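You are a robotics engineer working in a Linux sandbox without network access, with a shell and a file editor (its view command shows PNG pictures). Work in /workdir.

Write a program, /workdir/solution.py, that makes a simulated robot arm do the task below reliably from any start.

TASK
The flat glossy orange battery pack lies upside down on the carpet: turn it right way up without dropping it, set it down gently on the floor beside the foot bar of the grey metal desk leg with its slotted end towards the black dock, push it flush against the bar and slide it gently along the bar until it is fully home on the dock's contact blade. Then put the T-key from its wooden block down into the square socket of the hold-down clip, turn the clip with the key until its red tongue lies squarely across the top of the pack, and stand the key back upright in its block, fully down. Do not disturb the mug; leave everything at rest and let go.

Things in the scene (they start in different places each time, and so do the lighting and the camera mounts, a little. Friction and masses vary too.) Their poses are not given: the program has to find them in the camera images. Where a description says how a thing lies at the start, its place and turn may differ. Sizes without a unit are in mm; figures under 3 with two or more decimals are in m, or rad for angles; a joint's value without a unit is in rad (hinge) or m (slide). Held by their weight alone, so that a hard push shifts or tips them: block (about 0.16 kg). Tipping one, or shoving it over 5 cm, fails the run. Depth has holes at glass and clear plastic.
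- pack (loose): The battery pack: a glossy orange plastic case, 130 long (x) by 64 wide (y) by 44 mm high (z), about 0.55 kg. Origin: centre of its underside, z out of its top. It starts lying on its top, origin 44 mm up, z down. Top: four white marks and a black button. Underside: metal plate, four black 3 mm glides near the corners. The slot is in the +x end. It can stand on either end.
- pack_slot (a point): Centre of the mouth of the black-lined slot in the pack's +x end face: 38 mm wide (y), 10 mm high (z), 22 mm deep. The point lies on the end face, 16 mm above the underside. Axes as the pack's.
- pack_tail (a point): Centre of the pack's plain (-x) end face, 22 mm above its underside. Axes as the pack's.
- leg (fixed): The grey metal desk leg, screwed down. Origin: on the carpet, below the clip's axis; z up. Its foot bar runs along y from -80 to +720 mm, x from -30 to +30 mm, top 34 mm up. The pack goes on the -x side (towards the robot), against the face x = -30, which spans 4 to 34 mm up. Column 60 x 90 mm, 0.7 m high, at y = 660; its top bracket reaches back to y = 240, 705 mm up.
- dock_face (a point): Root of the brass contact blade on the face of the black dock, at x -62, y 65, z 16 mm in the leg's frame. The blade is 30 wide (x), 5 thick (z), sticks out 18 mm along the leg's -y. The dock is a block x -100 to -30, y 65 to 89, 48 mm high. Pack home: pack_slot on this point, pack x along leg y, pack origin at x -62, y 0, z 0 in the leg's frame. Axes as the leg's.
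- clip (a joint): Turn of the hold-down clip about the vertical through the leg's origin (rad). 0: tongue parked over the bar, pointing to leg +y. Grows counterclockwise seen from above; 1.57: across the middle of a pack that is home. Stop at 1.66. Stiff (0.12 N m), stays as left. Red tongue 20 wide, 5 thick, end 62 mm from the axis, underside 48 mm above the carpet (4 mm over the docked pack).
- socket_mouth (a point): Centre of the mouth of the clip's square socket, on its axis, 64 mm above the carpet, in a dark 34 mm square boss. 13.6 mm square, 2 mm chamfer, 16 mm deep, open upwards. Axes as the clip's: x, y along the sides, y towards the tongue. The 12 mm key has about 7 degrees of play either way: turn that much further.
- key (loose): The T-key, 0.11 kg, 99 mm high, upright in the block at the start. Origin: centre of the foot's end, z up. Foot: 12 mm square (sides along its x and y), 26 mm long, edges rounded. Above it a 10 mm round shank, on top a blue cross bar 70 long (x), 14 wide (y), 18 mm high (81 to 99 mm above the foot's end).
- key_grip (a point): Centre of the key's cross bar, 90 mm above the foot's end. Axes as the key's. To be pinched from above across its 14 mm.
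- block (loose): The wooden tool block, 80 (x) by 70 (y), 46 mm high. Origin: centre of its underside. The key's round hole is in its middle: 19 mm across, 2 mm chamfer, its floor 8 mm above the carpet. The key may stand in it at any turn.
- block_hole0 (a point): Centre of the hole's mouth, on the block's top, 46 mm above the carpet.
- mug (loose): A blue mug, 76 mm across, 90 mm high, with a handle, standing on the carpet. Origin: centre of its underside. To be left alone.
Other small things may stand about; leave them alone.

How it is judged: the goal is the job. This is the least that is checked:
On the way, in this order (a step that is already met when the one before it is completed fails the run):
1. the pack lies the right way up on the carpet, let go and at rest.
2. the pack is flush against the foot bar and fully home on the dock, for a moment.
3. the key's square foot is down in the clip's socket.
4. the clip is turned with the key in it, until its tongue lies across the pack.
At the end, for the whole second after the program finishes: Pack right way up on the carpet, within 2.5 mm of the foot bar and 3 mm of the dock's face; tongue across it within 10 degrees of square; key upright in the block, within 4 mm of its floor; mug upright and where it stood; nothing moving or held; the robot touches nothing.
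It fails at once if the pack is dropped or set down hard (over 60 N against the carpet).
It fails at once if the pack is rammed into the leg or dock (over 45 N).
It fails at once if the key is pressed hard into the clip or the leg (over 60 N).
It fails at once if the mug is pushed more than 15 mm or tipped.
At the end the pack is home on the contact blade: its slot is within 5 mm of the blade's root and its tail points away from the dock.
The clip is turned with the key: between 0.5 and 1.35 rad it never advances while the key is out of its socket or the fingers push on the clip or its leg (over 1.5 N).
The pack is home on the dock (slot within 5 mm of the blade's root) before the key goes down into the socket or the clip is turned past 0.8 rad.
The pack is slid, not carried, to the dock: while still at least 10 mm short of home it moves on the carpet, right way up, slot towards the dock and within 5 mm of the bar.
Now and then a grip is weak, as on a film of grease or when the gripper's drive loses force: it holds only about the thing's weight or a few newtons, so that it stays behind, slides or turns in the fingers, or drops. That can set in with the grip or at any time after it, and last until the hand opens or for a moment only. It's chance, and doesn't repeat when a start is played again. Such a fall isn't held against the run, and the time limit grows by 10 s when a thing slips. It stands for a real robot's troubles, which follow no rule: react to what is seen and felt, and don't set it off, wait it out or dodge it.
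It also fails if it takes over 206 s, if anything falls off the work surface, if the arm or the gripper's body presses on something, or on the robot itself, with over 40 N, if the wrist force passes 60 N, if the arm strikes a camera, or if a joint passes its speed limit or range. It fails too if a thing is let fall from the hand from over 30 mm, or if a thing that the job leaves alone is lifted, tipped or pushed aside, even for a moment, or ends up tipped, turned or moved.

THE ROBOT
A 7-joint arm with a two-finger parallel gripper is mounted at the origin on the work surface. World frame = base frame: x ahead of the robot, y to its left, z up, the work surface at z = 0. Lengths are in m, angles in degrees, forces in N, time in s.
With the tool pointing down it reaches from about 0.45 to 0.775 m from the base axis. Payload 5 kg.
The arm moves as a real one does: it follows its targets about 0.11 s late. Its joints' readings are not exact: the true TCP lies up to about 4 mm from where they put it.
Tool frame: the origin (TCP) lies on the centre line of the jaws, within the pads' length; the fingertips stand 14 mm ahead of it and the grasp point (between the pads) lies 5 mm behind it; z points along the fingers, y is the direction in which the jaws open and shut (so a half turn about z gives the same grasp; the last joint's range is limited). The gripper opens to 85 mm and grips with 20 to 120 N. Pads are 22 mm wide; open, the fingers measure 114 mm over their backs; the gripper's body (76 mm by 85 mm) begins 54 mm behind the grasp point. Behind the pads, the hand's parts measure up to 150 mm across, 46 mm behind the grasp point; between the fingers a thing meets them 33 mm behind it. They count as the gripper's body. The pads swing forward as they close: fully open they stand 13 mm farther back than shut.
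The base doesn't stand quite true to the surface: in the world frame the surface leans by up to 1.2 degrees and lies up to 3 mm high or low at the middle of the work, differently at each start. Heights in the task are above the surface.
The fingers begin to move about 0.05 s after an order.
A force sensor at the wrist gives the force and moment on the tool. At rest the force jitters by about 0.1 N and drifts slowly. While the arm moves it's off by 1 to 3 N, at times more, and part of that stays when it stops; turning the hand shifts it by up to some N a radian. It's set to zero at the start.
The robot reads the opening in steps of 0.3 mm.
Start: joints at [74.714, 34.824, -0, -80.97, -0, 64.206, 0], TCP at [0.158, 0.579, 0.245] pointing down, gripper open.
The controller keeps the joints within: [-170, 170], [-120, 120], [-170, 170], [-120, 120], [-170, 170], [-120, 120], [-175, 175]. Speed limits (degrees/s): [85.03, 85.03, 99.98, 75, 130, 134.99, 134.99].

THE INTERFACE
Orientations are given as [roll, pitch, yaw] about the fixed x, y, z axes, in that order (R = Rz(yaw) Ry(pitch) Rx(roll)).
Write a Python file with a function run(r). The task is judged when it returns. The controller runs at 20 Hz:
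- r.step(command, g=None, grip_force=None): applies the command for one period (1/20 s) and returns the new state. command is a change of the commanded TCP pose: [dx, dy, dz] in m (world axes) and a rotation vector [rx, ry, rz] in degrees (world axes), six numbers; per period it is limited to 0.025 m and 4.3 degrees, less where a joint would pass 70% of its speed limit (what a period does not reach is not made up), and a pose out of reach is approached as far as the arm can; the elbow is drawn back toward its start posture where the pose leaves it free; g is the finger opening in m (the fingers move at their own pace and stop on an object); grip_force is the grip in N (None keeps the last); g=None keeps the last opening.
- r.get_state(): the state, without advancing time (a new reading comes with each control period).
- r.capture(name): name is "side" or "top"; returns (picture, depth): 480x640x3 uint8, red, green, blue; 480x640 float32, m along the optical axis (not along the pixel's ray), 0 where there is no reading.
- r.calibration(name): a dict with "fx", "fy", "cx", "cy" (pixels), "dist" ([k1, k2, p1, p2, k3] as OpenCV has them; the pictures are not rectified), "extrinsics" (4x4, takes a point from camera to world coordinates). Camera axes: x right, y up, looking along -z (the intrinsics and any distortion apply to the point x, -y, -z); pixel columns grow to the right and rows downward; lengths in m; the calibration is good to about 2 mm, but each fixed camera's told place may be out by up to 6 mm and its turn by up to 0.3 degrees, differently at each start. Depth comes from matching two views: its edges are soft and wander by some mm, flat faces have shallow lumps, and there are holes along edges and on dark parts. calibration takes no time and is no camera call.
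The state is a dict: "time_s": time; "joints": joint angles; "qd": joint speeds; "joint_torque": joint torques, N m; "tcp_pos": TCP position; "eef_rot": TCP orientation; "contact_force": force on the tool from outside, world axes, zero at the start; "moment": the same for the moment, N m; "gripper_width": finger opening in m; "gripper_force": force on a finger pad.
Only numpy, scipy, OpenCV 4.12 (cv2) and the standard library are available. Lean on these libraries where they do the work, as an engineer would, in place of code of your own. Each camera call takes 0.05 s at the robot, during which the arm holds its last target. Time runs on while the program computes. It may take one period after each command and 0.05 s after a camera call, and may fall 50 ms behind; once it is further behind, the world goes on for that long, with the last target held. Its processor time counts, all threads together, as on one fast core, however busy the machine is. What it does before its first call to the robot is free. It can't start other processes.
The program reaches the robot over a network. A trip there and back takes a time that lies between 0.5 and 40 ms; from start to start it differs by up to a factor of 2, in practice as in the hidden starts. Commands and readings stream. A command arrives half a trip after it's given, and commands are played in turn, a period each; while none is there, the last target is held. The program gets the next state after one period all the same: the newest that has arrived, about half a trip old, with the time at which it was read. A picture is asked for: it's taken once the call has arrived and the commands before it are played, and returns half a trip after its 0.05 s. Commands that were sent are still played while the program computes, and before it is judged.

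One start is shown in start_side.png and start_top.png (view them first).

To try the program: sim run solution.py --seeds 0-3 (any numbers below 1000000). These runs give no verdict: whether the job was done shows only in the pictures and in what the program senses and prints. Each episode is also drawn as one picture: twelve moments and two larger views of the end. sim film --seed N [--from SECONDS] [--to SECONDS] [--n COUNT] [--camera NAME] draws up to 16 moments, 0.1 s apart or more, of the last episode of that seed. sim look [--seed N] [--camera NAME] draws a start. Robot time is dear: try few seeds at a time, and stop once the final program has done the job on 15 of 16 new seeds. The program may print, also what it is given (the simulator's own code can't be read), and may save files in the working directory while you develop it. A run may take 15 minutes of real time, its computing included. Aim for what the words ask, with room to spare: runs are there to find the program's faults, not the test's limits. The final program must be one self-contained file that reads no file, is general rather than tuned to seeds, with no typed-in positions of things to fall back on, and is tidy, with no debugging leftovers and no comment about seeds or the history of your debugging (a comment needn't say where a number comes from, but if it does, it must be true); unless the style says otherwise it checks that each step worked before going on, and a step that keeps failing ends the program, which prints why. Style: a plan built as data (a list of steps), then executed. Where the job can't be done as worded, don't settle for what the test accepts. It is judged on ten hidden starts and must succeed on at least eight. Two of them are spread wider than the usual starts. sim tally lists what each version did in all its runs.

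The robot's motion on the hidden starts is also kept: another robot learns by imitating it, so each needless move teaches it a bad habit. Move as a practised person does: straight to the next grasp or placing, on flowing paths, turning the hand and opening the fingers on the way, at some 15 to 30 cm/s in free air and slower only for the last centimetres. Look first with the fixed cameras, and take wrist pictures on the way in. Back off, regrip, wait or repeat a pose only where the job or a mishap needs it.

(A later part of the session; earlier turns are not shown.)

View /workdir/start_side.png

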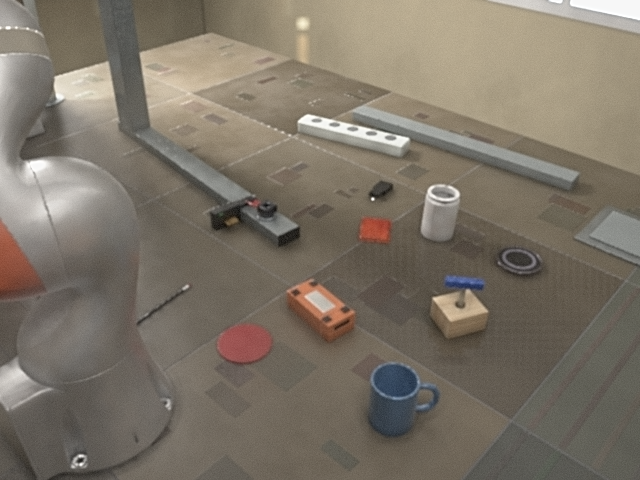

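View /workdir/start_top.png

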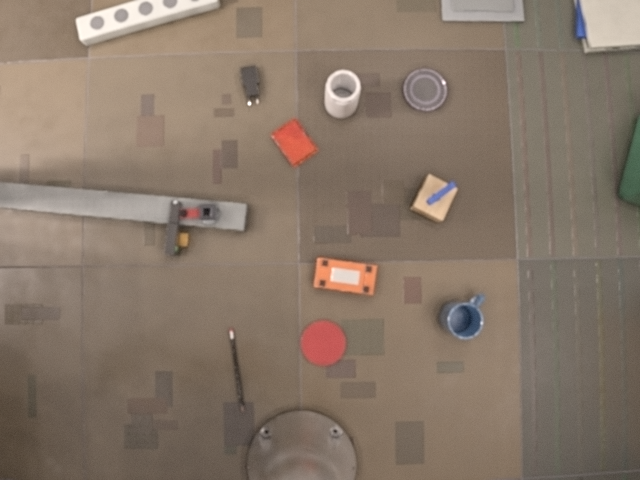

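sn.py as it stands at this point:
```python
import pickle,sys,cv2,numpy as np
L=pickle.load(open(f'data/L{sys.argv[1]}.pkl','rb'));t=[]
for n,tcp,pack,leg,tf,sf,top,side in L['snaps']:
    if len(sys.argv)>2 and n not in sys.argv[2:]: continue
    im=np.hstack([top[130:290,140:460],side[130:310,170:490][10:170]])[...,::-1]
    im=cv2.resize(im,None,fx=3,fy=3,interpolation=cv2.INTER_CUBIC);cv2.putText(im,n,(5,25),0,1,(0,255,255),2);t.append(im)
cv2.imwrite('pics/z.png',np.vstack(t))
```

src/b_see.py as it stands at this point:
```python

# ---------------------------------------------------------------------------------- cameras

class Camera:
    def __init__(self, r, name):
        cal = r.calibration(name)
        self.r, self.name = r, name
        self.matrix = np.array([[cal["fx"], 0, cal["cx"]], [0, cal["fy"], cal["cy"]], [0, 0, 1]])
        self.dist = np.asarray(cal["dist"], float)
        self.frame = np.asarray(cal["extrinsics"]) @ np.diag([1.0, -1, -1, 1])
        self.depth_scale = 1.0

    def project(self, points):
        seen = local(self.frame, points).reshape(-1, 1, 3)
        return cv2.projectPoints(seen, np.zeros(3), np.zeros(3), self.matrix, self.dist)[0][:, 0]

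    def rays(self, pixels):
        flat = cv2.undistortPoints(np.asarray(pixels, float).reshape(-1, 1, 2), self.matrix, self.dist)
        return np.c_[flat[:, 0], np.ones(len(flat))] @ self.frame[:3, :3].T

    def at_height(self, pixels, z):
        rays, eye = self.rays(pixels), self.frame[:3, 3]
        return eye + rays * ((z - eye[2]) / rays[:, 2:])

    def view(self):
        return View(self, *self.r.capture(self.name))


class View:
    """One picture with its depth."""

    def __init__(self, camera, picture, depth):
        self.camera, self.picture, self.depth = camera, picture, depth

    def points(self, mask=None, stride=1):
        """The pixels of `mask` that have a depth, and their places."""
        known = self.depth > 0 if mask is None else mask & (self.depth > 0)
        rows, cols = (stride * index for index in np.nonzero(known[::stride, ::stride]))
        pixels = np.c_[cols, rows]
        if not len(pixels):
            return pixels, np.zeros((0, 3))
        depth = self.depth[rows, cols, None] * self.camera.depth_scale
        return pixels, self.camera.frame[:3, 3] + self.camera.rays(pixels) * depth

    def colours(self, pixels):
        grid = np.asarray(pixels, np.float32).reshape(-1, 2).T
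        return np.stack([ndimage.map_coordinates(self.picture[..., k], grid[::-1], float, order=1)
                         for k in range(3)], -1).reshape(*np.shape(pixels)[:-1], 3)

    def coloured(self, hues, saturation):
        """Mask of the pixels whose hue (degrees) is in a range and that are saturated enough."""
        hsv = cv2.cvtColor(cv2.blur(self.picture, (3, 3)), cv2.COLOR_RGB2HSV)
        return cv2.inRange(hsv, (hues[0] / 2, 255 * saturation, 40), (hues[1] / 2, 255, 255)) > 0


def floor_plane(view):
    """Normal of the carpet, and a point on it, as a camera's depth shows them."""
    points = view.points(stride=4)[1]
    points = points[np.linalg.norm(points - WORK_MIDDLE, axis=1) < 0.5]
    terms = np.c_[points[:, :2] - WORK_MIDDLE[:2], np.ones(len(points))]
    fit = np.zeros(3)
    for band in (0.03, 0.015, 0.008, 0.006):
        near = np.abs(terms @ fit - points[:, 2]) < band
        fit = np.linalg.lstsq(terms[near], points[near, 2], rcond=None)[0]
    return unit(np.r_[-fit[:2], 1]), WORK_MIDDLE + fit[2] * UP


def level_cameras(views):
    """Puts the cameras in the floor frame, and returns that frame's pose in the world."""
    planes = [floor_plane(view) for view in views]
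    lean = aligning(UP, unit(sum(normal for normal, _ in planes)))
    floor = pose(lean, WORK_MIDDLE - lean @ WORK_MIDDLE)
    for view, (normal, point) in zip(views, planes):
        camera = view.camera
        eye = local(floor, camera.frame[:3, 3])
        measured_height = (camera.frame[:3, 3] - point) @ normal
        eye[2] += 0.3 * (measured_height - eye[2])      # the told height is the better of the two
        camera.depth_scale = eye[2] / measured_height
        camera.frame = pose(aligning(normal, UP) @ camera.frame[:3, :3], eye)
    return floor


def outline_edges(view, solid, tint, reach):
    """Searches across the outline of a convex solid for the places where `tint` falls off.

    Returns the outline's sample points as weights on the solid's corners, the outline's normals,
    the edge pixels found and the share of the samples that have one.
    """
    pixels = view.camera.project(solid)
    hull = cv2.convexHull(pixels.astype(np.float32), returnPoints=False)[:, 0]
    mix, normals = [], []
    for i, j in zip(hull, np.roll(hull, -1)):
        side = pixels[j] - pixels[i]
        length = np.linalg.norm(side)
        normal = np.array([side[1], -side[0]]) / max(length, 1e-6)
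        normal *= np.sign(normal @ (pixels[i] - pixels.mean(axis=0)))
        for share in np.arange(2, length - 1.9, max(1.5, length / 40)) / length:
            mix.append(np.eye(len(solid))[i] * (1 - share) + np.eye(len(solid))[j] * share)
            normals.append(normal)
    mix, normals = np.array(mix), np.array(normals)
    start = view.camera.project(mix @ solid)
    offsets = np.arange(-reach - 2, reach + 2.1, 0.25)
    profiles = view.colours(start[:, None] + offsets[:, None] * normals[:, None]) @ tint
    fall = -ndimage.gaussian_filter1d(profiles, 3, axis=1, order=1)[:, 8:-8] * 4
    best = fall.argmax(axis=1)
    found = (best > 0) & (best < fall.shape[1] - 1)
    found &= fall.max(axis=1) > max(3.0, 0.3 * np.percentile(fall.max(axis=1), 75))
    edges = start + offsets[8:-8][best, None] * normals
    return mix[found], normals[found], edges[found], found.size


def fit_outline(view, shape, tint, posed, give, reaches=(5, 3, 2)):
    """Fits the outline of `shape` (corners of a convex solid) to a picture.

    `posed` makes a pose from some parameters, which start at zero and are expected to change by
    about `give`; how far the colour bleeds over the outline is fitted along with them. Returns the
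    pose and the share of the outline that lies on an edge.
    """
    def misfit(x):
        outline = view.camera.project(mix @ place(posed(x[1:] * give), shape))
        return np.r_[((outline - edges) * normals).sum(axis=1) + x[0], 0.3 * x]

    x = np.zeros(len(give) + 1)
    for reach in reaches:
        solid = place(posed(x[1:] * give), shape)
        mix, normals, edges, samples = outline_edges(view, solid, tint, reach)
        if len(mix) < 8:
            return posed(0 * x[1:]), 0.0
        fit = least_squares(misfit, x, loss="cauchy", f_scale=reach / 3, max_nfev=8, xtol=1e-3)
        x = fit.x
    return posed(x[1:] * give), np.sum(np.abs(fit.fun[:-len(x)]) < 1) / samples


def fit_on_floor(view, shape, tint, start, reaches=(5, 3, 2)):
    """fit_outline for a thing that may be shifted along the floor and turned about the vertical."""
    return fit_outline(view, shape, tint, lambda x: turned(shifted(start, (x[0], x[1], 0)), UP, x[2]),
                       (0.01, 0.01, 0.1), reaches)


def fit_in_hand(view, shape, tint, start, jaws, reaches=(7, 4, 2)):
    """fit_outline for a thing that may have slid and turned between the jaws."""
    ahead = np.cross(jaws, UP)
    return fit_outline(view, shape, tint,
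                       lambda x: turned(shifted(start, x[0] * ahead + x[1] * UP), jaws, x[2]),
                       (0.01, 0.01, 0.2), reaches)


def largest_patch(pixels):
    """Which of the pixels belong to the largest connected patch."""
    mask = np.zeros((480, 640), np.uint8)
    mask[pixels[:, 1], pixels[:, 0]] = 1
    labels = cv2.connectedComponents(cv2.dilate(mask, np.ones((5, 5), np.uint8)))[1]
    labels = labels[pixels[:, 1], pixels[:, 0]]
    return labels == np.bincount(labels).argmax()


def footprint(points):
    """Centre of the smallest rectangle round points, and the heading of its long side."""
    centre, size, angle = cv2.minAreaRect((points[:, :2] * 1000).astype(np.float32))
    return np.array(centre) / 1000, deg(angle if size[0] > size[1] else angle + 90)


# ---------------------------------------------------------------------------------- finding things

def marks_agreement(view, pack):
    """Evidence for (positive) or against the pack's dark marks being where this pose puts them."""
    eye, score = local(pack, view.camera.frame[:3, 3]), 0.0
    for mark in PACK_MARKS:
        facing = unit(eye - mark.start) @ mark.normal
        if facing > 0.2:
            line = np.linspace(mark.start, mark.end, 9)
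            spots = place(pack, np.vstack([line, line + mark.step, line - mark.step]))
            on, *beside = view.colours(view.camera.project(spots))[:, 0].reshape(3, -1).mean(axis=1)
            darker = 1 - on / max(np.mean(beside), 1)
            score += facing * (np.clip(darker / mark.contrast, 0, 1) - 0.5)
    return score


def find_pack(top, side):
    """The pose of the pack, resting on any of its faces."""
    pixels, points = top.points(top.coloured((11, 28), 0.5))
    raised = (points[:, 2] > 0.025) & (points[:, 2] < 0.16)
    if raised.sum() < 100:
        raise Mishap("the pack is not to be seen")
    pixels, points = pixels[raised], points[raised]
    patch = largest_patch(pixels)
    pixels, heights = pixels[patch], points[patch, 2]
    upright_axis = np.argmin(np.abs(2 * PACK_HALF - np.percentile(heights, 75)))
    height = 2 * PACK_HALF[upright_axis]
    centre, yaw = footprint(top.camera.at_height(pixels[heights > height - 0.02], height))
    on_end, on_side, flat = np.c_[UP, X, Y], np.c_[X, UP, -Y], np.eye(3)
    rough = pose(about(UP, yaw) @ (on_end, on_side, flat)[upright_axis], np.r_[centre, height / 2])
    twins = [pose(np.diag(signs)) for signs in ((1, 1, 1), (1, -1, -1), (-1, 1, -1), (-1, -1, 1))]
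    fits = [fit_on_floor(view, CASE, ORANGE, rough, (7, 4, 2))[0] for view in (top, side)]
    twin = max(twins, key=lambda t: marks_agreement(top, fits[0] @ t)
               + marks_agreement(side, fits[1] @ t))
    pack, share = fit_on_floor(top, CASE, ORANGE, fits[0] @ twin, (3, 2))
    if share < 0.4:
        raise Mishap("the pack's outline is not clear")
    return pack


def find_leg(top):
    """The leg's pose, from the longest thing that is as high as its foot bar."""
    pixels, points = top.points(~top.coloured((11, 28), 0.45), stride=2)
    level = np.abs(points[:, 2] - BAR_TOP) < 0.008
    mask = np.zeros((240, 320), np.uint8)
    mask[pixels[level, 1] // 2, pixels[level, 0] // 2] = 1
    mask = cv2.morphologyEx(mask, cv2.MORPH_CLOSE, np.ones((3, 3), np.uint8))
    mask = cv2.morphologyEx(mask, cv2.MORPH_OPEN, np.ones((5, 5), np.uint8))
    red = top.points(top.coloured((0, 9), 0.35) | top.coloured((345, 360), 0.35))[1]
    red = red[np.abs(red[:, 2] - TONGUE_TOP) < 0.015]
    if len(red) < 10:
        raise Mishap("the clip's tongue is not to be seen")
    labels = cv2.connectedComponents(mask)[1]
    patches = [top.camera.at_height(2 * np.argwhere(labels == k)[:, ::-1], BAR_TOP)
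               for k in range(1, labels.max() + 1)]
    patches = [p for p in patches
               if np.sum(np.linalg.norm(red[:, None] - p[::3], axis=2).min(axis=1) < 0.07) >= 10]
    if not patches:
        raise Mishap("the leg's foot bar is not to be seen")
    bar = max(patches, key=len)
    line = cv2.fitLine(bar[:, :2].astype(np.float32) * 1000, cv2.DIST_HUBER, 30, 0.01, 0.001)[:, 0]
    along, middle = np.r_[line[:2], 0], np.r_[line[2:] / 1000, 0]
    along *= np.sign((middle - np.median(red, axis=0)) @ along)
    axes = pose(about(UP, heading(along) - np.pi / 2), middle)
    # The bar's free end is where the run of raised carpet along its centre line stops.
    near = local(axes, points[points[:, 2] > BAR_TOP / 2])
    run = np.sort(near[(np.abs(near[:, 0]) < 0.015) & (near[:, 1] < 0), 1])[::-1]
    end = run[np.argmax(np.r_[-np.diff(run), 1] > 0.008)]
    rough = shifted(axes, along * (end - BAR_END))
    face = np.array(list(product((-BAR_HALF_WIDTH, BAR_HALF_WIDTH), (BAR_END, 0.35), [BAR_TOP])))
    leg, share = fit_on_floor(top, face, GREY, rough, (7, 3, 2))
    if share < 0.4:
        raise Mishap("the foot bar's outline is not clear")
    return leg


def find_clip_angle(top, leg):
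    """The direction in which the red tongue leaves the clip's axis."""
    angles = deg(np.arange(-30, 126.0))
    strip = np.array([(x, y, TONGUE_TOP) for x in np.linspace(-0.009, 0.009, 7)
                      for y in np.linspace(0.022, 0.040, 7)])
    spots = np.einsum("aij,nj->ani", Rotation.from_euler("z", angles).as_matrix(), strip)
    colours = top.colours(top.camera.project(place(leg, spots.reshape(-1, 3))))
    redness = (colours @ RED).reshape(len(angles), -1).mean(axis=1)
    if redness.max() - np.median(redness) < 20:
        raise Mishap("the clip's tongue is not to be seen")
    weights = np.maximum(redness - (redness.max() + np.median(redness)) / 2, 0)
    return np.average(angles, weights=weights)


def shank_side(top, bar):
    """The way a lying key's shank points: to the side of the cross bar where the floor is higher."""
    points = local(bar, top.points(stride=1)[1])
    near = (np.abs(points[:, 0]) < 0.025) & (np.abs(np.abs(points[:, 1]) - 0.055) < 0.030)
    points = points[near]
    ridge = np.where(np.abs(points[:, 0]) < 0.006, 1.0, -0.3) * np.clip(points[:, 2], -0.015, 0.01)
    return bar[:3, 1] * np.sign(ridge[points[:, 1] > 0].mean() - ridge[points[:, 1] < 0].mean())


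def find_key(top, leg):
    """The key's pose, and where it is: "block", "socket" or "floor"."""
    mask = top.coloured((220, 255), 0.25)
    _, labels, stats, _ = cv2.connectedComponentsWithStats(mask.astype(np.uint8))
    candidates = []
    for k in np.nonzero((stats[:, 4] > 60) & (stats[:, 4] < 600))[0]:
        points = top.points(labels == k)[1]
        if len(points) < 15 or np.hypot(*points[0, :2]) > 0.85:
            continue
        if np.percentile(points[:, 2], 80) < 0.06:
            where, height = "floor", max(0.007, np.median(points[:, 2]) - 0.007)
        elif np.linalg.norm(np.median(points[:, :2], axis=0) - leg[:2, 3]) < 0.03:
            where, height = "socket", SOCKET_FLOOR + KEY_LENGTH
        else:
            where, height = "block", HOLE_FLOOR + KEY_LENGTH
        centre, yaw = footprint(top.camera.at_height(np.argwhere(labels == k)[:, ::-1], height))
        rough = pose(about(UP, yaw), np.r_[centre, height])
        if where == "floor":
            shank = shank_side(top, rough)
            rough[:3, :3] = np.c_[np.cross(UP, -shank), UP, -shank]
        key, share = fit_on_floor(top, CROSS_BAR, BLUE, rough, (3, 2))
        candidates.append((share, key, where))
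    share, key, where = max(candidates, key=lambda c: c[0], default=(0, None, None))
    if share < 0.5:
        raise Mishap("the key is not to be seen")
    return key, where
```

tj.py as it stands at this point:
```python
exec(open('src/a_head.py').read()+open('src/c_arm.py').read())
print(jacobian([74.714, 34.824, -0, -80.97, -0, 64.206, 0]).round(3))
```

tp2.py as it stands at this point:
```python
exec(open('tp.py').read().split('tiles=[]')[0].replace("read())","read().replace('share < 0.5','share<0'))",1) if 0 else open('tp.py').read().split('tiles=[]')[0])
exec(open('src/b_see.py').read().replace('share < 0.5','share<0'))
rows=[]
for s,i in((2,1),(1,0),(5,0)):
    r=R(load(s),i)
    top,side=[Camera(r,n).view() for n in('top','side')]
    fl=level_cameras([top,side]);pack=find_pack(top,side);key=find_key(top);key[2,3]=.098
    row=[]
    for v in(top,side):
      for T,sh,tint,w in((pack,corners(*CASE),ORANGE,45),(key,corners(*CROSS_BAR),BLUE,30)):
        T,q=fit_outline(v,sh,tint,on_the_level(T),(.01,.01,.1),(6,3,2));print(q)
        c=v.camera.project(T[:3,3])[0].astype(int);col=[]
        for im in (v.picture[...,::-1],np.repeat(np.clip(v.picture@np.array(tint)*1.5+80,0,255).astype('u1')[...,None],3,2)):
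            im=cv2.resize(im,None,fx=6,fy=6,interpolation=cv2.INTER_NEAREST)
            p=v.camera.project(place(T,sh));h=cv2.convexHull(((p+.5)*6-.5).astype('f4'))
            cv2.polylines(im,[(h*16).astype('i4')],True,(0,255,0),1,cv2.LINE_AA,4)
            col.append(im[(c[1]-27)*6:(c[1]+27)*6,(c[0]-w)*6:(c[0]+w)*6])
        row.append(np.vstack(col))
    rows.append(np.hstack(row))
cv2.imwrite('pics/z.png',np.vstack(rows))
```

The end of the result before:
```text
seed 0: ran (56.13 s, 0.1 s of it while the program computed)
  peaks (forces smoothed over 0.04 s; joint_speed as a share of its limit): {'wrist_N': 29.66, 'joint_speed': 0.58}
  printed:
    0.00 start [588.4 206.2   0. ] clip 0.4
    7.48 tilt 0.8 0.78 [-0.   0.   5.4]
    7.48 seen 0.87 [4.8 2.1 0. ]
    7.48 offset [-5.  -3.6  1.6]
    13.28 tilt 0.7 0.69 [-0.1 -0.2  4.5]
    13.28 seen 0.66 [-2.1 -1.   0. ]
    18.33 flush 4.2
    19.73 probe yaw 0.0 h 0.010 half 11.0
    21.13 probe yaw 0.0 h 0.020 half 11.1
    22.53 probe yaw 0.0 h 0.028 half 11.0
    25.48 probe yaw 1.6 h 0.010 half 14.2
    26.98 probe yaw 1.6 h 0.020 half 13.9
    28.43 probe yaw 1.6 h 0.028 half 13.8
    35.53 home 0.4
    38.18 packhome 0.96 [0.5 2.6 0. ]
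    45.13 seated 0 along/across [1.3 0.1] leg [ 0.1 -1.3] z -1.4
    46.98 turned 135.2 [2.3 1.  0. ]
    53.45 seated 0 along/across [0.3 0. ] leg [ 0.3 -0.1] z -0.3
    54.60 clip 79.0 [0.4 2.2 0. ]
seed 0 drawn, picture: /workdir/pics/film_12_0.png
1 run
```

```bash
cd /workdir; cat > tr.py <<'E'
import pickle,sys,numpy as np
np.set_printoptions(precision=2,suppress=True,linewidth=200)
L=pickle.load(open(f'data/L{sys.argv[1]}.pkl','rb'));S={round(s[0]['time_s'],2):s[0] for s in L['steps']}
a,b=map(float,sys.argv[2:4])
for t,h,l,f,p in L.get('ease',[]):
    if a<t<b: print('%.2f h %.1f load %.1f'%(t,h*1e3,l),f,p*1e3)
for t,q,d,w,f in L.get('turn',[]):
    if a<t<b: print('%.2f yaw %.1f tq %.2f w %.1f'%(t,S[round(t,2)]['eef_rot'][2],q,w*1e3),d*1e3,f)
E
python3 tr.py 0 42 47.5; python3 sn.py 0
```

View /workdir/pics/z.png

```text
42.48 h 69.5 load 0.1 [ 0.  0. -0.] [588.3  206.1  154.52]
42.53 h 69.1 load 0.2 [ 0.  0. -0.] [588.36 206.09 154.15]
42.58 h 68.9 load 0.7 [ 0.  0. -0.] [588.39 206.13 153.94]
42.63 h 68.6 load 0.7 [ 0.  0. -0.] [588.34 206.14 153.55]
42.68 h 68.1 load 0.6 [ 0.  0. -0.] [588.39 206.12 153.11]
42.73 h 67.6 load 0.6 [ 0.  0. -0.] [588.4  206.18 152.65]
42.78 h 67.1 load 0.5 [ 0.  0. -0.] [588.39 206.17 152.13]
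42.83 h 66.7 load 0.4 [ 0.  0. -0.] [588.39 206.16 151.66]
42.88 h 66.1 load 0.4 [ 0.  0. -0.] [588.36 206.16 151.14]
42.93 h 65.7 load 0.3 [ 0.  0. -0.] [588.4  206.12 150.65]
42.98 h 65.2 load 0.6 [-0.  0.  0.] [588.42 206.13 150.18]
43.03 h 64.6 load 0.7 [ 0.  0. -0.] [588.39 206.14 149.64]
43.08 h 64.1 load 0.6 [ 0.  0. -0.] [588.38 206.1  149.12]
43.13 h 63.6 load 0.5 [ 0.  0. -0.] [588.38 206.1  148.64]
43.18 h 63.1 load 0.6 [ 0.  0. -0.] [588.38 206.14 148.14]
43.23 h 62.6 load 1.2 [-0. -0.  0.] [588.38 206.09 147.63]
43.28 h 62.2 load 7.5 [-0.34 -0.63  0.  ] [588.44 206.1  147.21]
43.33 h 61.9 load 13.2 [-0.98 -1.23  0.  ] [588.55 206.08 146.92]
43.38 h 61.6 load 0.1 [-0.14 -2.66  0.  ] [588.52 206.   146.65]
43.43 h 61.8 load 0.8 [-0.26 -2.2   0.  ] [588.33 205.85 146.79]
43.48 h 62.0 load 1.1 [-0.19 -1.67  0.  ] [588.32 205.81 146.98]
43.53 h 62.0 load 1.7 [-0.12 -1.36  0.  ] [588.31 205.78 146.95]
43.58 h 61.6 load 1.5 [-0.15 -1.32  0.  ] [588.29 205.62 146.65]
43.63 h 61.2 load 1.6 [-0.18 -1.46  0.  ] [588.25 205.48 146.2 ]
43.68 h 60.7 load 0.9 [-0.18 -1.48  0.  ] [588.26 205.33 145.73]
43.73 h 60.2 load 0.9 [-0.18 -1.28  0.  ] [588.24 205.19 145.2 ]
43.78 h 59.7 load 1.1 [-0.12 -1.04  0.  ] [588.22 205.16 144.73]
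43.83 h 59.2 load 0.8 [-0.09 -0.75  0.  ] [588.18 205.1  144.21]
43.88 h 58.7 load 0.8 [-0.06 -0.47  0.  ] [588.2  204.99 143.73]
43.93 h 58.2 load 0.5 [-0.02 -0.25  0.  ] [588.18 204.95 143.2 ]
43.98 h 57.7 load 0.7 [-0.01 -0.06  0.  ] [588.19 204.91 142.72]
44.03 h 57.2 load 0.7 [-0. -0.  0.] [588.17 204.84 142.2 ]
44.08 h 56.7 load 0.6 [-0. -0.  0.] [588.18 204.86 141.72]
44.13 h 56.2 load 0.5 [-0. -0.  0.] [588.18 204.84 141.23]
44.18 h 55.7 load 0.5 [-0. -0.  0.] [588.16 204.86 140.71]
44.23 h 55.2 load 0.6 [-0. -0.  0.] [588.17 204.86 140.2 ]
44.28 h 54.7 load 0.3 [-0. -0.  0.] [588.15 204.84 139.67]
44.33 h 54.2 load 0.3 [-0. -0.  0.] [588.17 204.86 139.2 ]
44.38 h 53.7 load 0.2 [-0. -0.  0.] [588.15 204.82 138.7 ]
44.43 h 53.2 load 0.5 [-0. -0.  0.] [588.21 204.85 138.23]
44.48 h 52.7 load 0.4 [-0. -0.  0.] [588.17 204.86 137.71]
44.53 h 52.2 load 0.6 [-0. -0.  0.] [588.16 204.81 137.16]
44.58 h 51.7 load 0.5 [-0. -0.  0.] [588.17 204.82 136.7 ]
44.63 h 51.2 load 0.5 [-0. -0.  0.] [588.16 204.85 136.22]
44.68 h 50.7 load 0.5 [-0.   -0.03  0.  ] [588.16 204.81 135.7 ]
44.73 h 50.2 load 0.3 [-0.   -0.02  0.  ] [588.19 204.84 135.23]
44.78 h 49.7 load 0.4 [-0.01 -0.06  0.  ] [588.15 204.88 134.69]
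44.83 h 49.2 load 0.5 [-0.01 -0.05  0.  ] [588.18 204.8  134.22]
44.88 h 48.7 load 0.5 [-0.   -0.04  0.  ] [588.16 204.83 133.7 ]
44.93 h 48.2 load 0.3 [-0.01 -0.06  0.  ] [588.18 204.81 133.2 ]
44.98 h 47.7 load 0.4 [-0.01 -0.06  0.  ] [588.17 204.78 132.73]
45.03 h 47.2 load 0.9 [-0.01 -0.07  0.  ] [588.16 204.77 132.2 ]
45.18 yaw -97.5 tq -0.00 w 13.5 [-0.09 -0.05  0.  ] [-2.4  -1.29  0.  ]
45.23 yaw -97.5 tq 0.00 w 13.5 [-0.09 -0.05  0.  ] [-0.73 -0.76  0.  ]
45.28 yaw -97.5 tq 0.01 w 13.5 [-0.09 -0.05  0.  ] [ 0.02 -0.43  0.  ]
45.33 yaw -97.4 tq 0.01 w 13.5 [-0.09 -0.05  0.  ] [-0.01 -0.2   0.  ]
45.38 yaw -97.0 tq 0.01 w 13.5 [-0.09 -0.05  0.  ] [ 0.   -0.18  0.  ]
45.43 yaw -96.1 tq 0.01 w 13.5 [-0.09 -0.05  0.  ] [-0.01 -0.39  0.  ]
45.48 yaw -94.6 tq 0.01 w 13.5 [-0.09 -0.05  0.  ] [ 0.02 -0.74  0.  ]
45.53 yaw -92.4 tq 0.01 w 13.5 [-0.09 -0.05  0.  ] [ 0.07 -1.23  0.  ]
45.58 yaw -89.5 tq 0.02 w 13.5 [-0.09 -0.1   0.  ] [ 0.08 -1.81  0.  ]
45.63 yaw -86.3 tq 0.02 w 13.5 [-0.07 -0.18  0.  ] [ 0.66 -2.37  0.  ]
45.68 yaw -82.9 tq 0.02 w 13.5 [ 0.   -0.31  0.  ] [ 1.64 -2.85  0.  ]
45.73 yaw -79.3 tq 0.17 w 13.5 [ 0.09 -0.42  0.  ] [ 1.95 -2.55  0.  ]
45.78 yaw -75.7 tq 0.16 w 13.5 [ 0.2  -0.51  0.  ] [ 2.51 -2.    0.  ]
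45.83 yaw -72.2 tq 0.15 w 13.5 [ 0.32 -0.57  0.  ] [ 2.8  -1.43  0.  ]
45.88 yaw -68.6 tq 0.15 w 13.5 [ 0.45 -0.61  0.  ] [ 2.99 -0.87  0.  ]
45.93 yaw -65.0 tq 0.16 w 13.5 [ 0.58 -0.62  0.  ] [ 3.1  -0.34  0.  ]
45.98 yaw -61.4 tq 0.15 w 13.5 [ 0.72 -0.62  0.  ] [ 3.1   0.06 -0.  ]
46.03 yaw -57.8 tq 0.15 w 13.5 [ 0.85 -0.6   0.  ] [ 3.09  0.43 -0.  ]
46.08 yaw -54.2 tq 0.16 w 13.5 [ 0.98 -0.57  0.  ] [ 3.05  0.76 -0.  ]
46.13 yaw -50.5 tq 0.15 w 13.5 [ 1.11 -0.52  0.  ] [ 2.97  1.08 -0.  ]
46.18 yaw -46.9 tq 0.16 w 13.5 [ 1.24 -0.46  0.  ] [ 2.89  1.29 -0.  ]
46.23 yaw -43.3 tq 0.15 w 13.5 [ 1.35 -0.4   0.  ] [ 2.74  1.52 -0.  ]
46.28 yaw -39.7 tq 0.16 w 13.5 [ 1.47 -0.33  0.  ] [ 2.61  1.68 -0.  ]
46.33 yaw -36.2 tq 0.15 w 13.5 [ 1.57 -0.25  0.  ] [ 2.5   1.86 -0.  ]
46.38 yaw -32.5 tq 0.15 w 13.5 [ 1.67 -0.16  0.  ] [ 2.33  1.97 -0.  ]
46.43 yaw -28.9 tq 0.15 w 13.5 [ 1.77 -0.07  0.  ] [ 2.19  2.16 -0.  ]
46.48 yaw -25.3 tq 0.14 w 13.5 [1.85 0.03 0.  ] [ 2.04  2.28 -0.  ]
46.53 yaw -21.7 tq 0.15 w 13.5 [1.94 0.13 0.  ] [ 1.92  2.41 -0.  ]
46.58 yaw -18.1 tq 0.14 w 13.5 [2.01 0.24 0.  ] [ 1.78  2.57 -0.  ]
46.63 yaw -14.6 tq 0.14 w 13.5 [2.08 0.36 0.  ] [ 1.6   2.68 -0.  ]
46.68 yaw -11.1 tq 0.13 w 13.5 [2.14 0.47 0.  ] [ 1.43  2.72 -0.  ]
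46.73 yaw -8.0 tq 0.12 w 13.5 [2.2  0.59 0.  ] [ 1.22  2.8  -0.  ]
46.78 yaw -5.4 tq 0.12 w 13.5 [2.24 0.71 0.  ] [ 1.07  2.77 -0.  ]
46.83 yaw -3.4 tq 0.11 w 13.5 [2.27 0.81 0.  ] [ 0.87  2.62 -0.  ]
46.88 yaw -2.1 tq 0.11 w 13.5 [2.3 0.9 0. ] [ 0.66  2.45 -0.  ]
46.93 yaw -1.5 tq 0.11 w 13.5 [2.32 0.97 0.  ] [ 0.54  2.11 -0.  ]
46.98 yaw -1.1 tq 0.10 w 13.5 [2.33 1.01 0.  ] [ 0.59  1.78 -0.  ]
```

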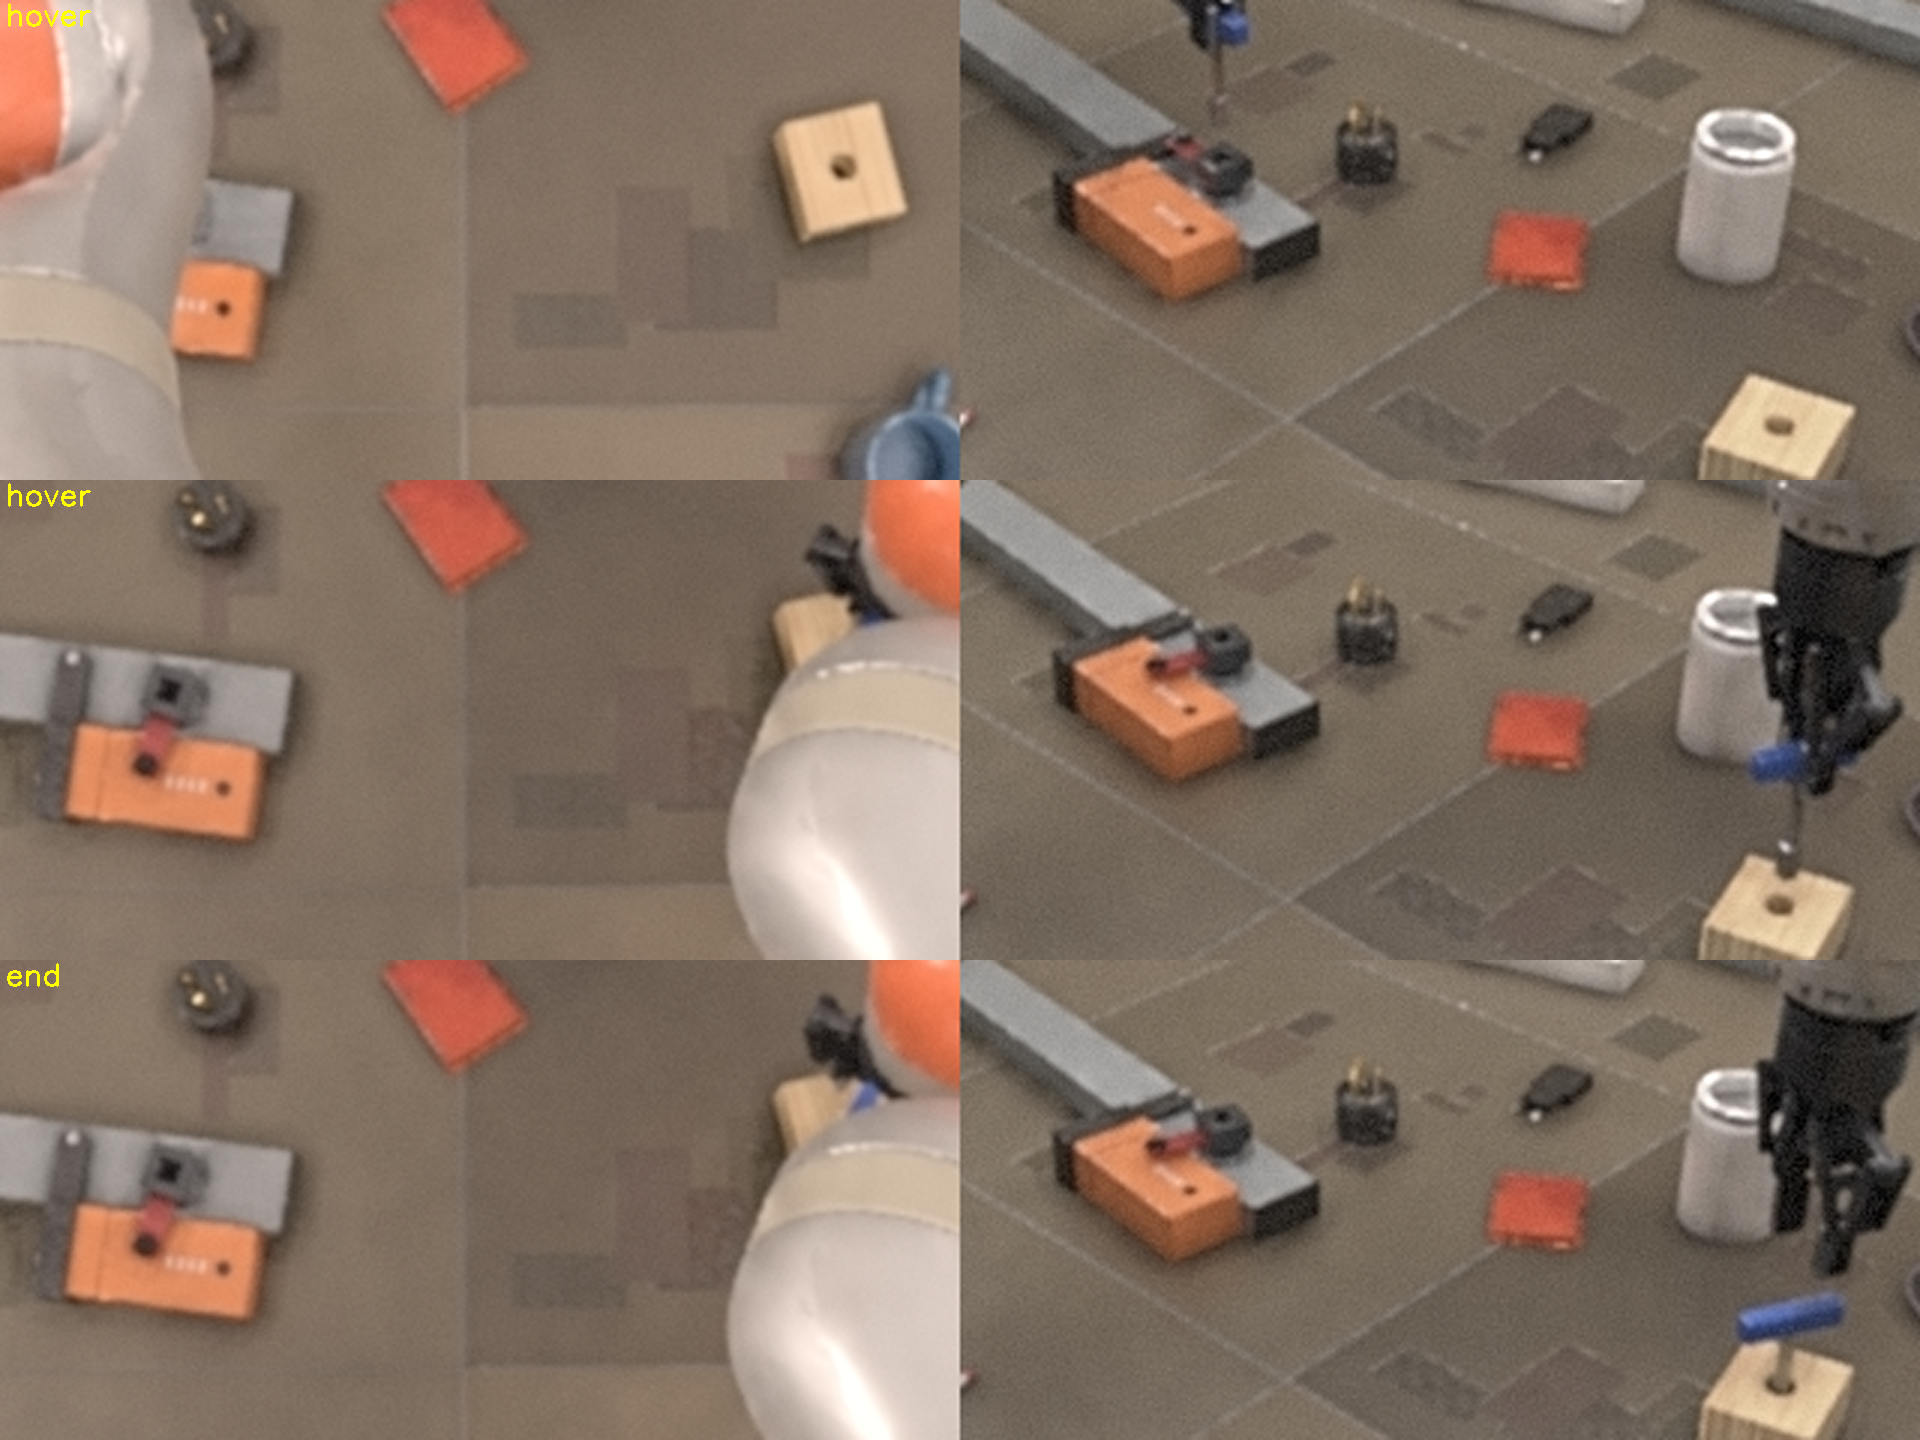

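```bash
cd /workdir; cat >> src/b_see.py <<'E'

def find_held_key(side, expected, jaws, pitches):
    """The pose of a key that may have slid in the fingers, or None if too little of it shows."""
    ahead = np.cross(jaws, UP)
    pixels = np.argwhere(side.coloured((215, 260), 0.25))[:, ::-1]
    pixels = pixels[np.linalg.norm(pixels - side.camera.project(expected[:3, 3]), axis=1) < 32]
    if len(pixels) < 25:
        return None

    def merit(fit):
        """Much of the outline on edges, and little blue left outside it."""
        hull = cv2.convexHull(side.camera.project(place(fit[0], CROSS_BAR)).astype(np.float32))
        outside = [cv2.pointPolygonTest(hull, p.tolist(), True) < -2 for p in pixels[::3].astype(float)]
        return fit[1] - np.mean(outside)

    starts = [turned(shifted(expected, rise * UP), jaws, pitch)
              for rise in (0, -0.010, -0.020, 0.010) for pitch in pitches]
    give = 0.2 if len(pitches) > 1 else 0.01
    fits = [fit_in_hand(side, CROSS_BAR, BLUE, start, jaws, give, (4, 2)) for start in starts]
    best = max(fits, key=merit)
    return best[0] if merit(best) > 0.15 else None

E
python3 - <<'E'
s=open('/workdir/src/b_see.py').read()
s=s.replace("start, jaws, reaches=(7, 4, 2))","start, jaws, turn=0.2, reaches=(7, 4, 2))").replace("(0.01, 0.01, 0.2), reaches","(0.01, 0.01, turn), reaches").replace('''    ahead = np.cross(jaws, UP)
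    pixels =''','    pixels =')
open('/workdir/src/b_see.py','w').write(s)
E
cat > tk.py <<'E'
import pickle,sys,time
exec(open('src/a_head.py').read()+open('src/b_see.py').read())
np.set_printoptions(precision=1,suppress=True,linewidth=220)
tiles=[]
for sd in sys.argv[1:]:
 L=pickle.load(open(f'data/L{sd}.pkl','rb'))
 class R:
    def calibration(s,n): return L['cal_'+n]
 for n,tcp,pack,leg,tf,sf,top,side in L['snaps']:
    if n!='hover':continue
    cs=Camera(R(),'side');cs.frame=sf;vs=View(cs,side,None)
    key=tcp@np.linalg.inv(pose(np.diag([1,-1,-1]),(0,0,-.005)));j=tcp[:3,1]
    for dz,dx,p,ps in((0,0,0,[0]),(.015,0,0,[0]),(-.012,.004,0,[0]),(0,0,0,deg([-15,0,15])),(0.005,0,12,deg([-15,0,15]))):
        t=time.process_time();k=find_held_key(vs,turned(shifted(key,dz*UP+dx*key[:3,0]),j,deg(p)),j,ps);t=time.process_time()-t
        print(sd,'%.0f'%np.degrees(heading(key[:3,0])),dz,dx,p,len(ps),None if k is None else (local(key,k[:3,3])*1e3,np.degrees(rotation_between(key,k)@j).round(1)),'%.3f'%t)
        if dz==0 and len(ps)==1:
            im=cv2.resize(side[...,::-1],None,fx=5,fy=5,interpolation=cv2.INTER_CUBIC)
            px=cs.project(place(key if k is None else k,CROSS_BAR));h=cv2.convexHull(((px+.5)*5-.5).astype('f4'))
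            cv2.polylines(im,[(h*16).astype('i4')],True,(0,255,0),1,cv2.LINE_AA,4);c=px.mean(0).astype(int)*5
            tiles.append(im[c[1]-120:c[1]+300,c[0]-150:c[0]+150])
while len(tiles)%6: tiles.append(tiles[0]*0)
cv2.imwrite('pics/z.png',np.vstack([np.hstack(tiles[i:i+6]) for i in range(0,len(tiles),6)]))
E
python3 tk.py 0
```

View /workdir/pics/z.png

```text
0 -97 0 0 0 1 (array([-7.5,  0. , -0.3]), np.float64(0.8)) 0.060
0 -97 0.015 0 0 1 (array([-7.5,  0. , -0.2]), np.float64(0.5)) 0.040
0 -97 -0.012 0.004 0 1 (array([-7.5,  0. , -0.3]), np.float64(0.7)) 0.031
0 -97 0 0 0 3 (array([-7.3,  0. , -0.6]), np.float64(1.9)) 0.131
0 -97 0.005 0 12 3 (array([-7.1,  0. , -0.4]), np.float64(0.8)) 0.103
0 -28 0 0 0 1 (array([-0.1,  0. , -2.4]), np.float64(-0.4)) 0.034
0 -28 0.015 0 0 1 (array([-0. ,  0. , -2.3]), np.float64(-0.4)) 0.035
0 -28 -0.012 0.004 0 1 (array([-0.1,  0. , -2.3]), np.float64(-0.3)) 0.036
0 -28 0 0 0 3 (array([-0.1,  0. , -2.4]), np.float64(-0.7)) 0.122
0 -28 0.005 0 12 3 (array([-0.1,  0. , -2.4]), np.float64(-0.6)) 0.130
```

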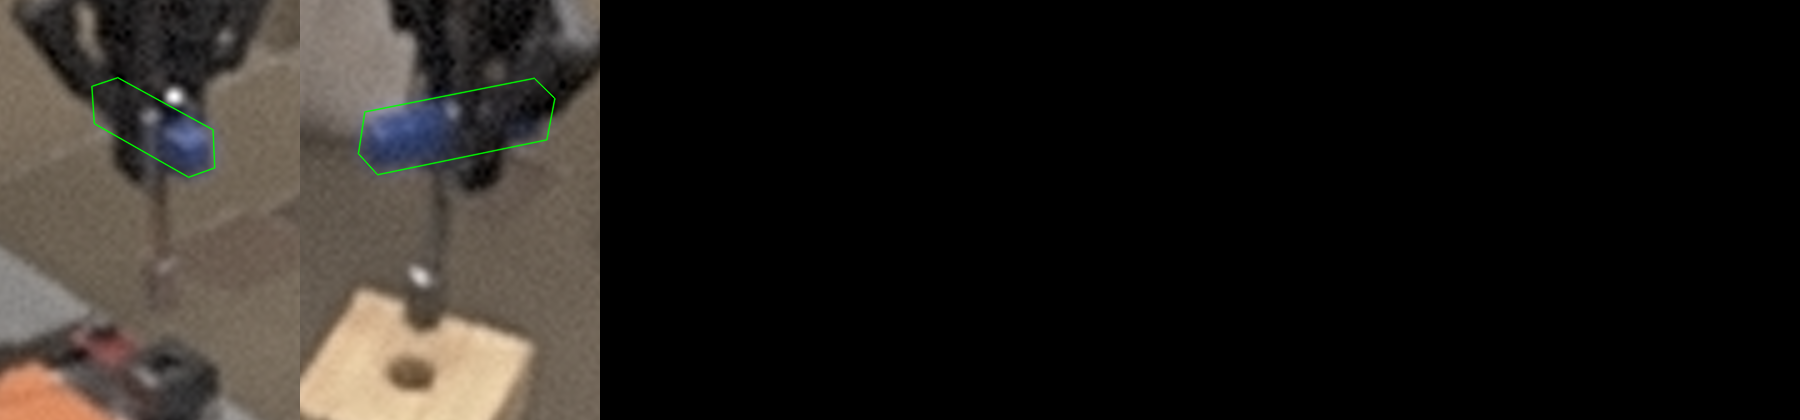

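```bash
cd /workdir; time (for s in $(seq 100 147); do echo $s; done | xargs -P3 -I{} sim look --seed {} --camera top >/dev/null); python3 - <<'E'
import cv2,numpy as np
ims=[cv2.imread(f'/workdir/pics/look_{s}.png') for s in range(100,148)];print(ims[0].shape)
t=[cv2.putText(cv2.resize(i,(640,480))[100:380,120:520].copy(),str(100+k),(5,20),0,.6,(0,255,255),2) for k,i in enumerate(ims)]
cv2.imwrite('/workdir/pics/z.png',cv2.resize(np.vstack([np.hstack(t[i:i+6]) for i in range(0,48,6)]),None,fx=.8,fy=.8,interpolation=cv2.INTER_AREA))
E
```

View /workdir/pics/z.png

```text

real	1m0.861s
user	0m1.894s
sys	0m0.448s
[ WARN:0@0.017] global loadsave.cpp:275 findDecoder imread_('/workdir/pics/look_100.png'): can't open/read file: check file path/integrity
[ WARN:0@0.017] global loadsave.cpp:275 findDecoder imread_('/workdir/pics/look_101.png'): can't open/read file: check file path/integrity
[ WARN:0@0.017] global loadsave.cpp:275 findDecoder imread_('/workdir/pics/look_102.png'): can't open/read file: check file path/integrity
[ WARN:0@0.017] global loadsave.cpp:275 findDecoder imread_('/workdir/pics/look_103.png'): can't open/read file: check file path/integrity
[ WARN:0@0.017] global loadsave.cpp:275 findDecoder imread_('/workdir/pics/look_104.png'): can't open/read file: check file path/integrity
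[ WARN:0@0.017] global loadsave.cpp:275 findDecoder imread_('/workdir/pics/look_105.png'): can't open/read file: check file path/integrity
[ WARN:0@0.017] global loadsave.cpp:275 findDecoder imread_('/workdir/pics/look_106.png'): can't open/read file: check file path/integrity
[ WARN:0@0.017] global loadsave.cpp:275 findDecoder imread_('/workdir/pics/look_107.png'): can't open/read file: check file path/integrity
[ WARN:0@0.017] global loadsave.cpp:275 findDecoder imread_('/workdir/pics/look_108.png'): can't open/read file: check file path/integrity
[ WARN:0@0.017] global loadsave.cpp:275 findDecoder imread_('/workdir/pics/look_109.png'): can't open/read file: check file path/integrity
[ WARN:0@0.017] global loadsave.cpp:275 findDecoder imread_('/workdir/pics/look_110.png'): can't open/read file: check file path/integrity
[ WARN:0@0.017] global loadsave.cpp:275 findDecoder imread_('/workdir/pics/look_111.png'): can't open/read file: check file path/integrity
[ WARN:0@0.017] global loadsave.cpp:275 findDecoder imread_('/workdir/pics/look_112.png'): can't open/read file: check file path/integrity
[ WARN:0@0.017] global loadsave.cpp:275 findDecoder imread_('/workdir/pics/look_113.png'): can't open/read file: check file path/integrity
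[ WARN:0@0.017] global loadsave.cpp:275 findDecoder imread_('/workdir/pics/look_114.png'): can't open/read file: check file path/integrity
[ WARN:0@0.017] global loadsave.cpp:275 findDecoder imread_('/workdir/pics/look_115.png'): can't open/read file: check file path/integrity
[ WARN:0@0.017] global loadsave.cpp:275 findDecoder imread_('/workdir/pics/look_116.png'): can't open/read file: check file path/integrity
[ WARN:0@0.017] global loadsave.cpp:275 findDecoder imread_('/workdir/pics/look_117.png'): can't open/read file: check file path/integrity
[ WARN:0@0.017] global loadsave.cpp:275 findDecoder imread_('/workdir/pics/look_118.png'): can't open/read file: check file path/integrity
[ WARN:0@0.017] global loadsave.cpp:275 findDecoder imread_('/workdir/pics/look_119.png'): can't open/read file: check file path/integrity
[ WARN:0@0.017] global loadsave.cpp:275 findDecoder imread_('/workdir/pics/look_120.png'): can't open/read file: check file path/integrity
[ WARN:0@0.017] global loadsave.cpp:275 findDecoder imread_('/workdir/pics/look_121.png'): can't open/read file: check file path/integrity
[ WARN:0@0.017] global loadsave.cpp:275 findDecoder imread_('/workdir/pics/look_122.png'): can't open/read file: check file path/integrity
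[ WARN:0@0.017] global loadsave.cpp:275 findDecoder imread_('/workdir/pics/look_123.png'): can't open/read file: check file path/integrity
[ WARN:0@0.017] global loadsave.cpp:275 findDecoder imread_('/workdir/pics/look_124.png'): can't open/read file: check file path/integrity
[ WARN:0@0.017] global loadsave.cpp:275 findDecoder imread_('/workdir/pics/look_125.png'): can't open/read file: check file path/integrity
[ WARN:0@0.017] global loadsave.cpp:275 findDecoder imread_('/workdir/pics/look_126.png'): can't open/read file: check file path/integrity
[ WARN:0@0.017] global loadsave.cpp:275 findDecoder imread_('/workdir/pics/look_127.png'): can't open/read file: check file path/integrity
[ WARN:0@0.017] global loadsave.cpp:275 findDecoder imread_('/workdir/pics/look_128.png'): can't open/read file: check file path/integrity
[ WARN:0@0.017] global loadsave.cpp:275 findDecoder imread_('/workdir/pics/look_129.png'): can't open/read file: check file path/integrity
[ WARN:0@0.017] global loadsave.cpp:275 findDecoder imread_('/workdir/pics/look_130.png'): can't open/read file: check file path/integrity
[ WARN:0@0.017] global loadsave.cpp:275 findDecoder imread_('/workdir/pics/look_131.png'): can't open/read file: check file path/integrity
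[ WARN:0@0.017] global loadsave.cpp:275 findDecoder imread_('/workdir/pics/look_132.png'): can't open/read file: check file path/integrity
[ WARN:0@0.017] global loadsave.cpp:275 findDecoder imread_('/workdir/pics/look_133.png'): can't open/read file: check file path/integrity
[ WARN:0@0.017] global loadsave.cpp:275 findDecoder imread_('/workdir/pics/look_134.png'): can't open/read file: check file path/integrity
[ WARN:0@0.017] global loadsave.cpp:275 findDecoder imread_('/workdir/pics/look_135.png'): can't open/read file: check file path/integrity
[ WARN:0@0.017] global loadsave.cpp:275 findDecoder imread_('/workdir/pics/look_136.png'): can't open/read file: check file path/integrity
[ WARN:0@0.017] global loadsave.cpp:275 findDecoder imread_('/workdir/pics/look_137.png'): can't open/read file: check file path/integrity
[ WARN:0@0.017] global loadsave.cpp:275 findDecoder imread_('/workdir/pics/look_138.png'): can't open/read file: check file path/integrity
[ WARN:0@0.018] global loadsave.cpp:275 findDecoder imread_('/workdir/pics/look_139.png'): can't open/read file: check file path/integrity
[ WARN:0@0.018] global loadsave.cpp:275 findDecoder imread_('/workdir/pics/look_140.png'): can't open/read file: check file path/integrity
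[ WARN:0@0.018] global loadsave.cpp:275 findDecoder imread_('/workdir/pics/look_141.png'): can't open/read file: check file path/integrity
[ WARN:0@0.018] global loadsave.cpp:275 findDecoder imread_('/workdir/pics/look_142.png'): can't open/read file: check file path/integrity
[ WARN:0@0.018] global loadsave.cpp:275 findDecoder imread_('/workdir/pics/look_143.png'): can't open/read file: check file path/integrity
[ WARN:0@0.018] global loadsave.cpp:275 findDecoder imread_('/workdir/pics/look_144.png'): can't open/read file: check file path/integrity
[ WARN:0@0.018] global loadsave.cpp:275 findDecoder imread_('/workdir/pics/look_145.png'): can't open/read file: check file path/integrity
[ WARN:0@0.018] global loadsave.cpp:275 findDecoder imread_('/workdir/pics/look_146.png'): can't open/read file: check file path/integrity
[ WARN:0@0.018] global loadsave.cpp:275 findDecoder imread_('/workdir/pics/look_147.png'): can't open/read file: check file path/integrity
Traceback (most recent call last):
  File "<stdin>", line 2, in <module>
AttributeError: 'NoneType' object has no attribute 'shape'
```

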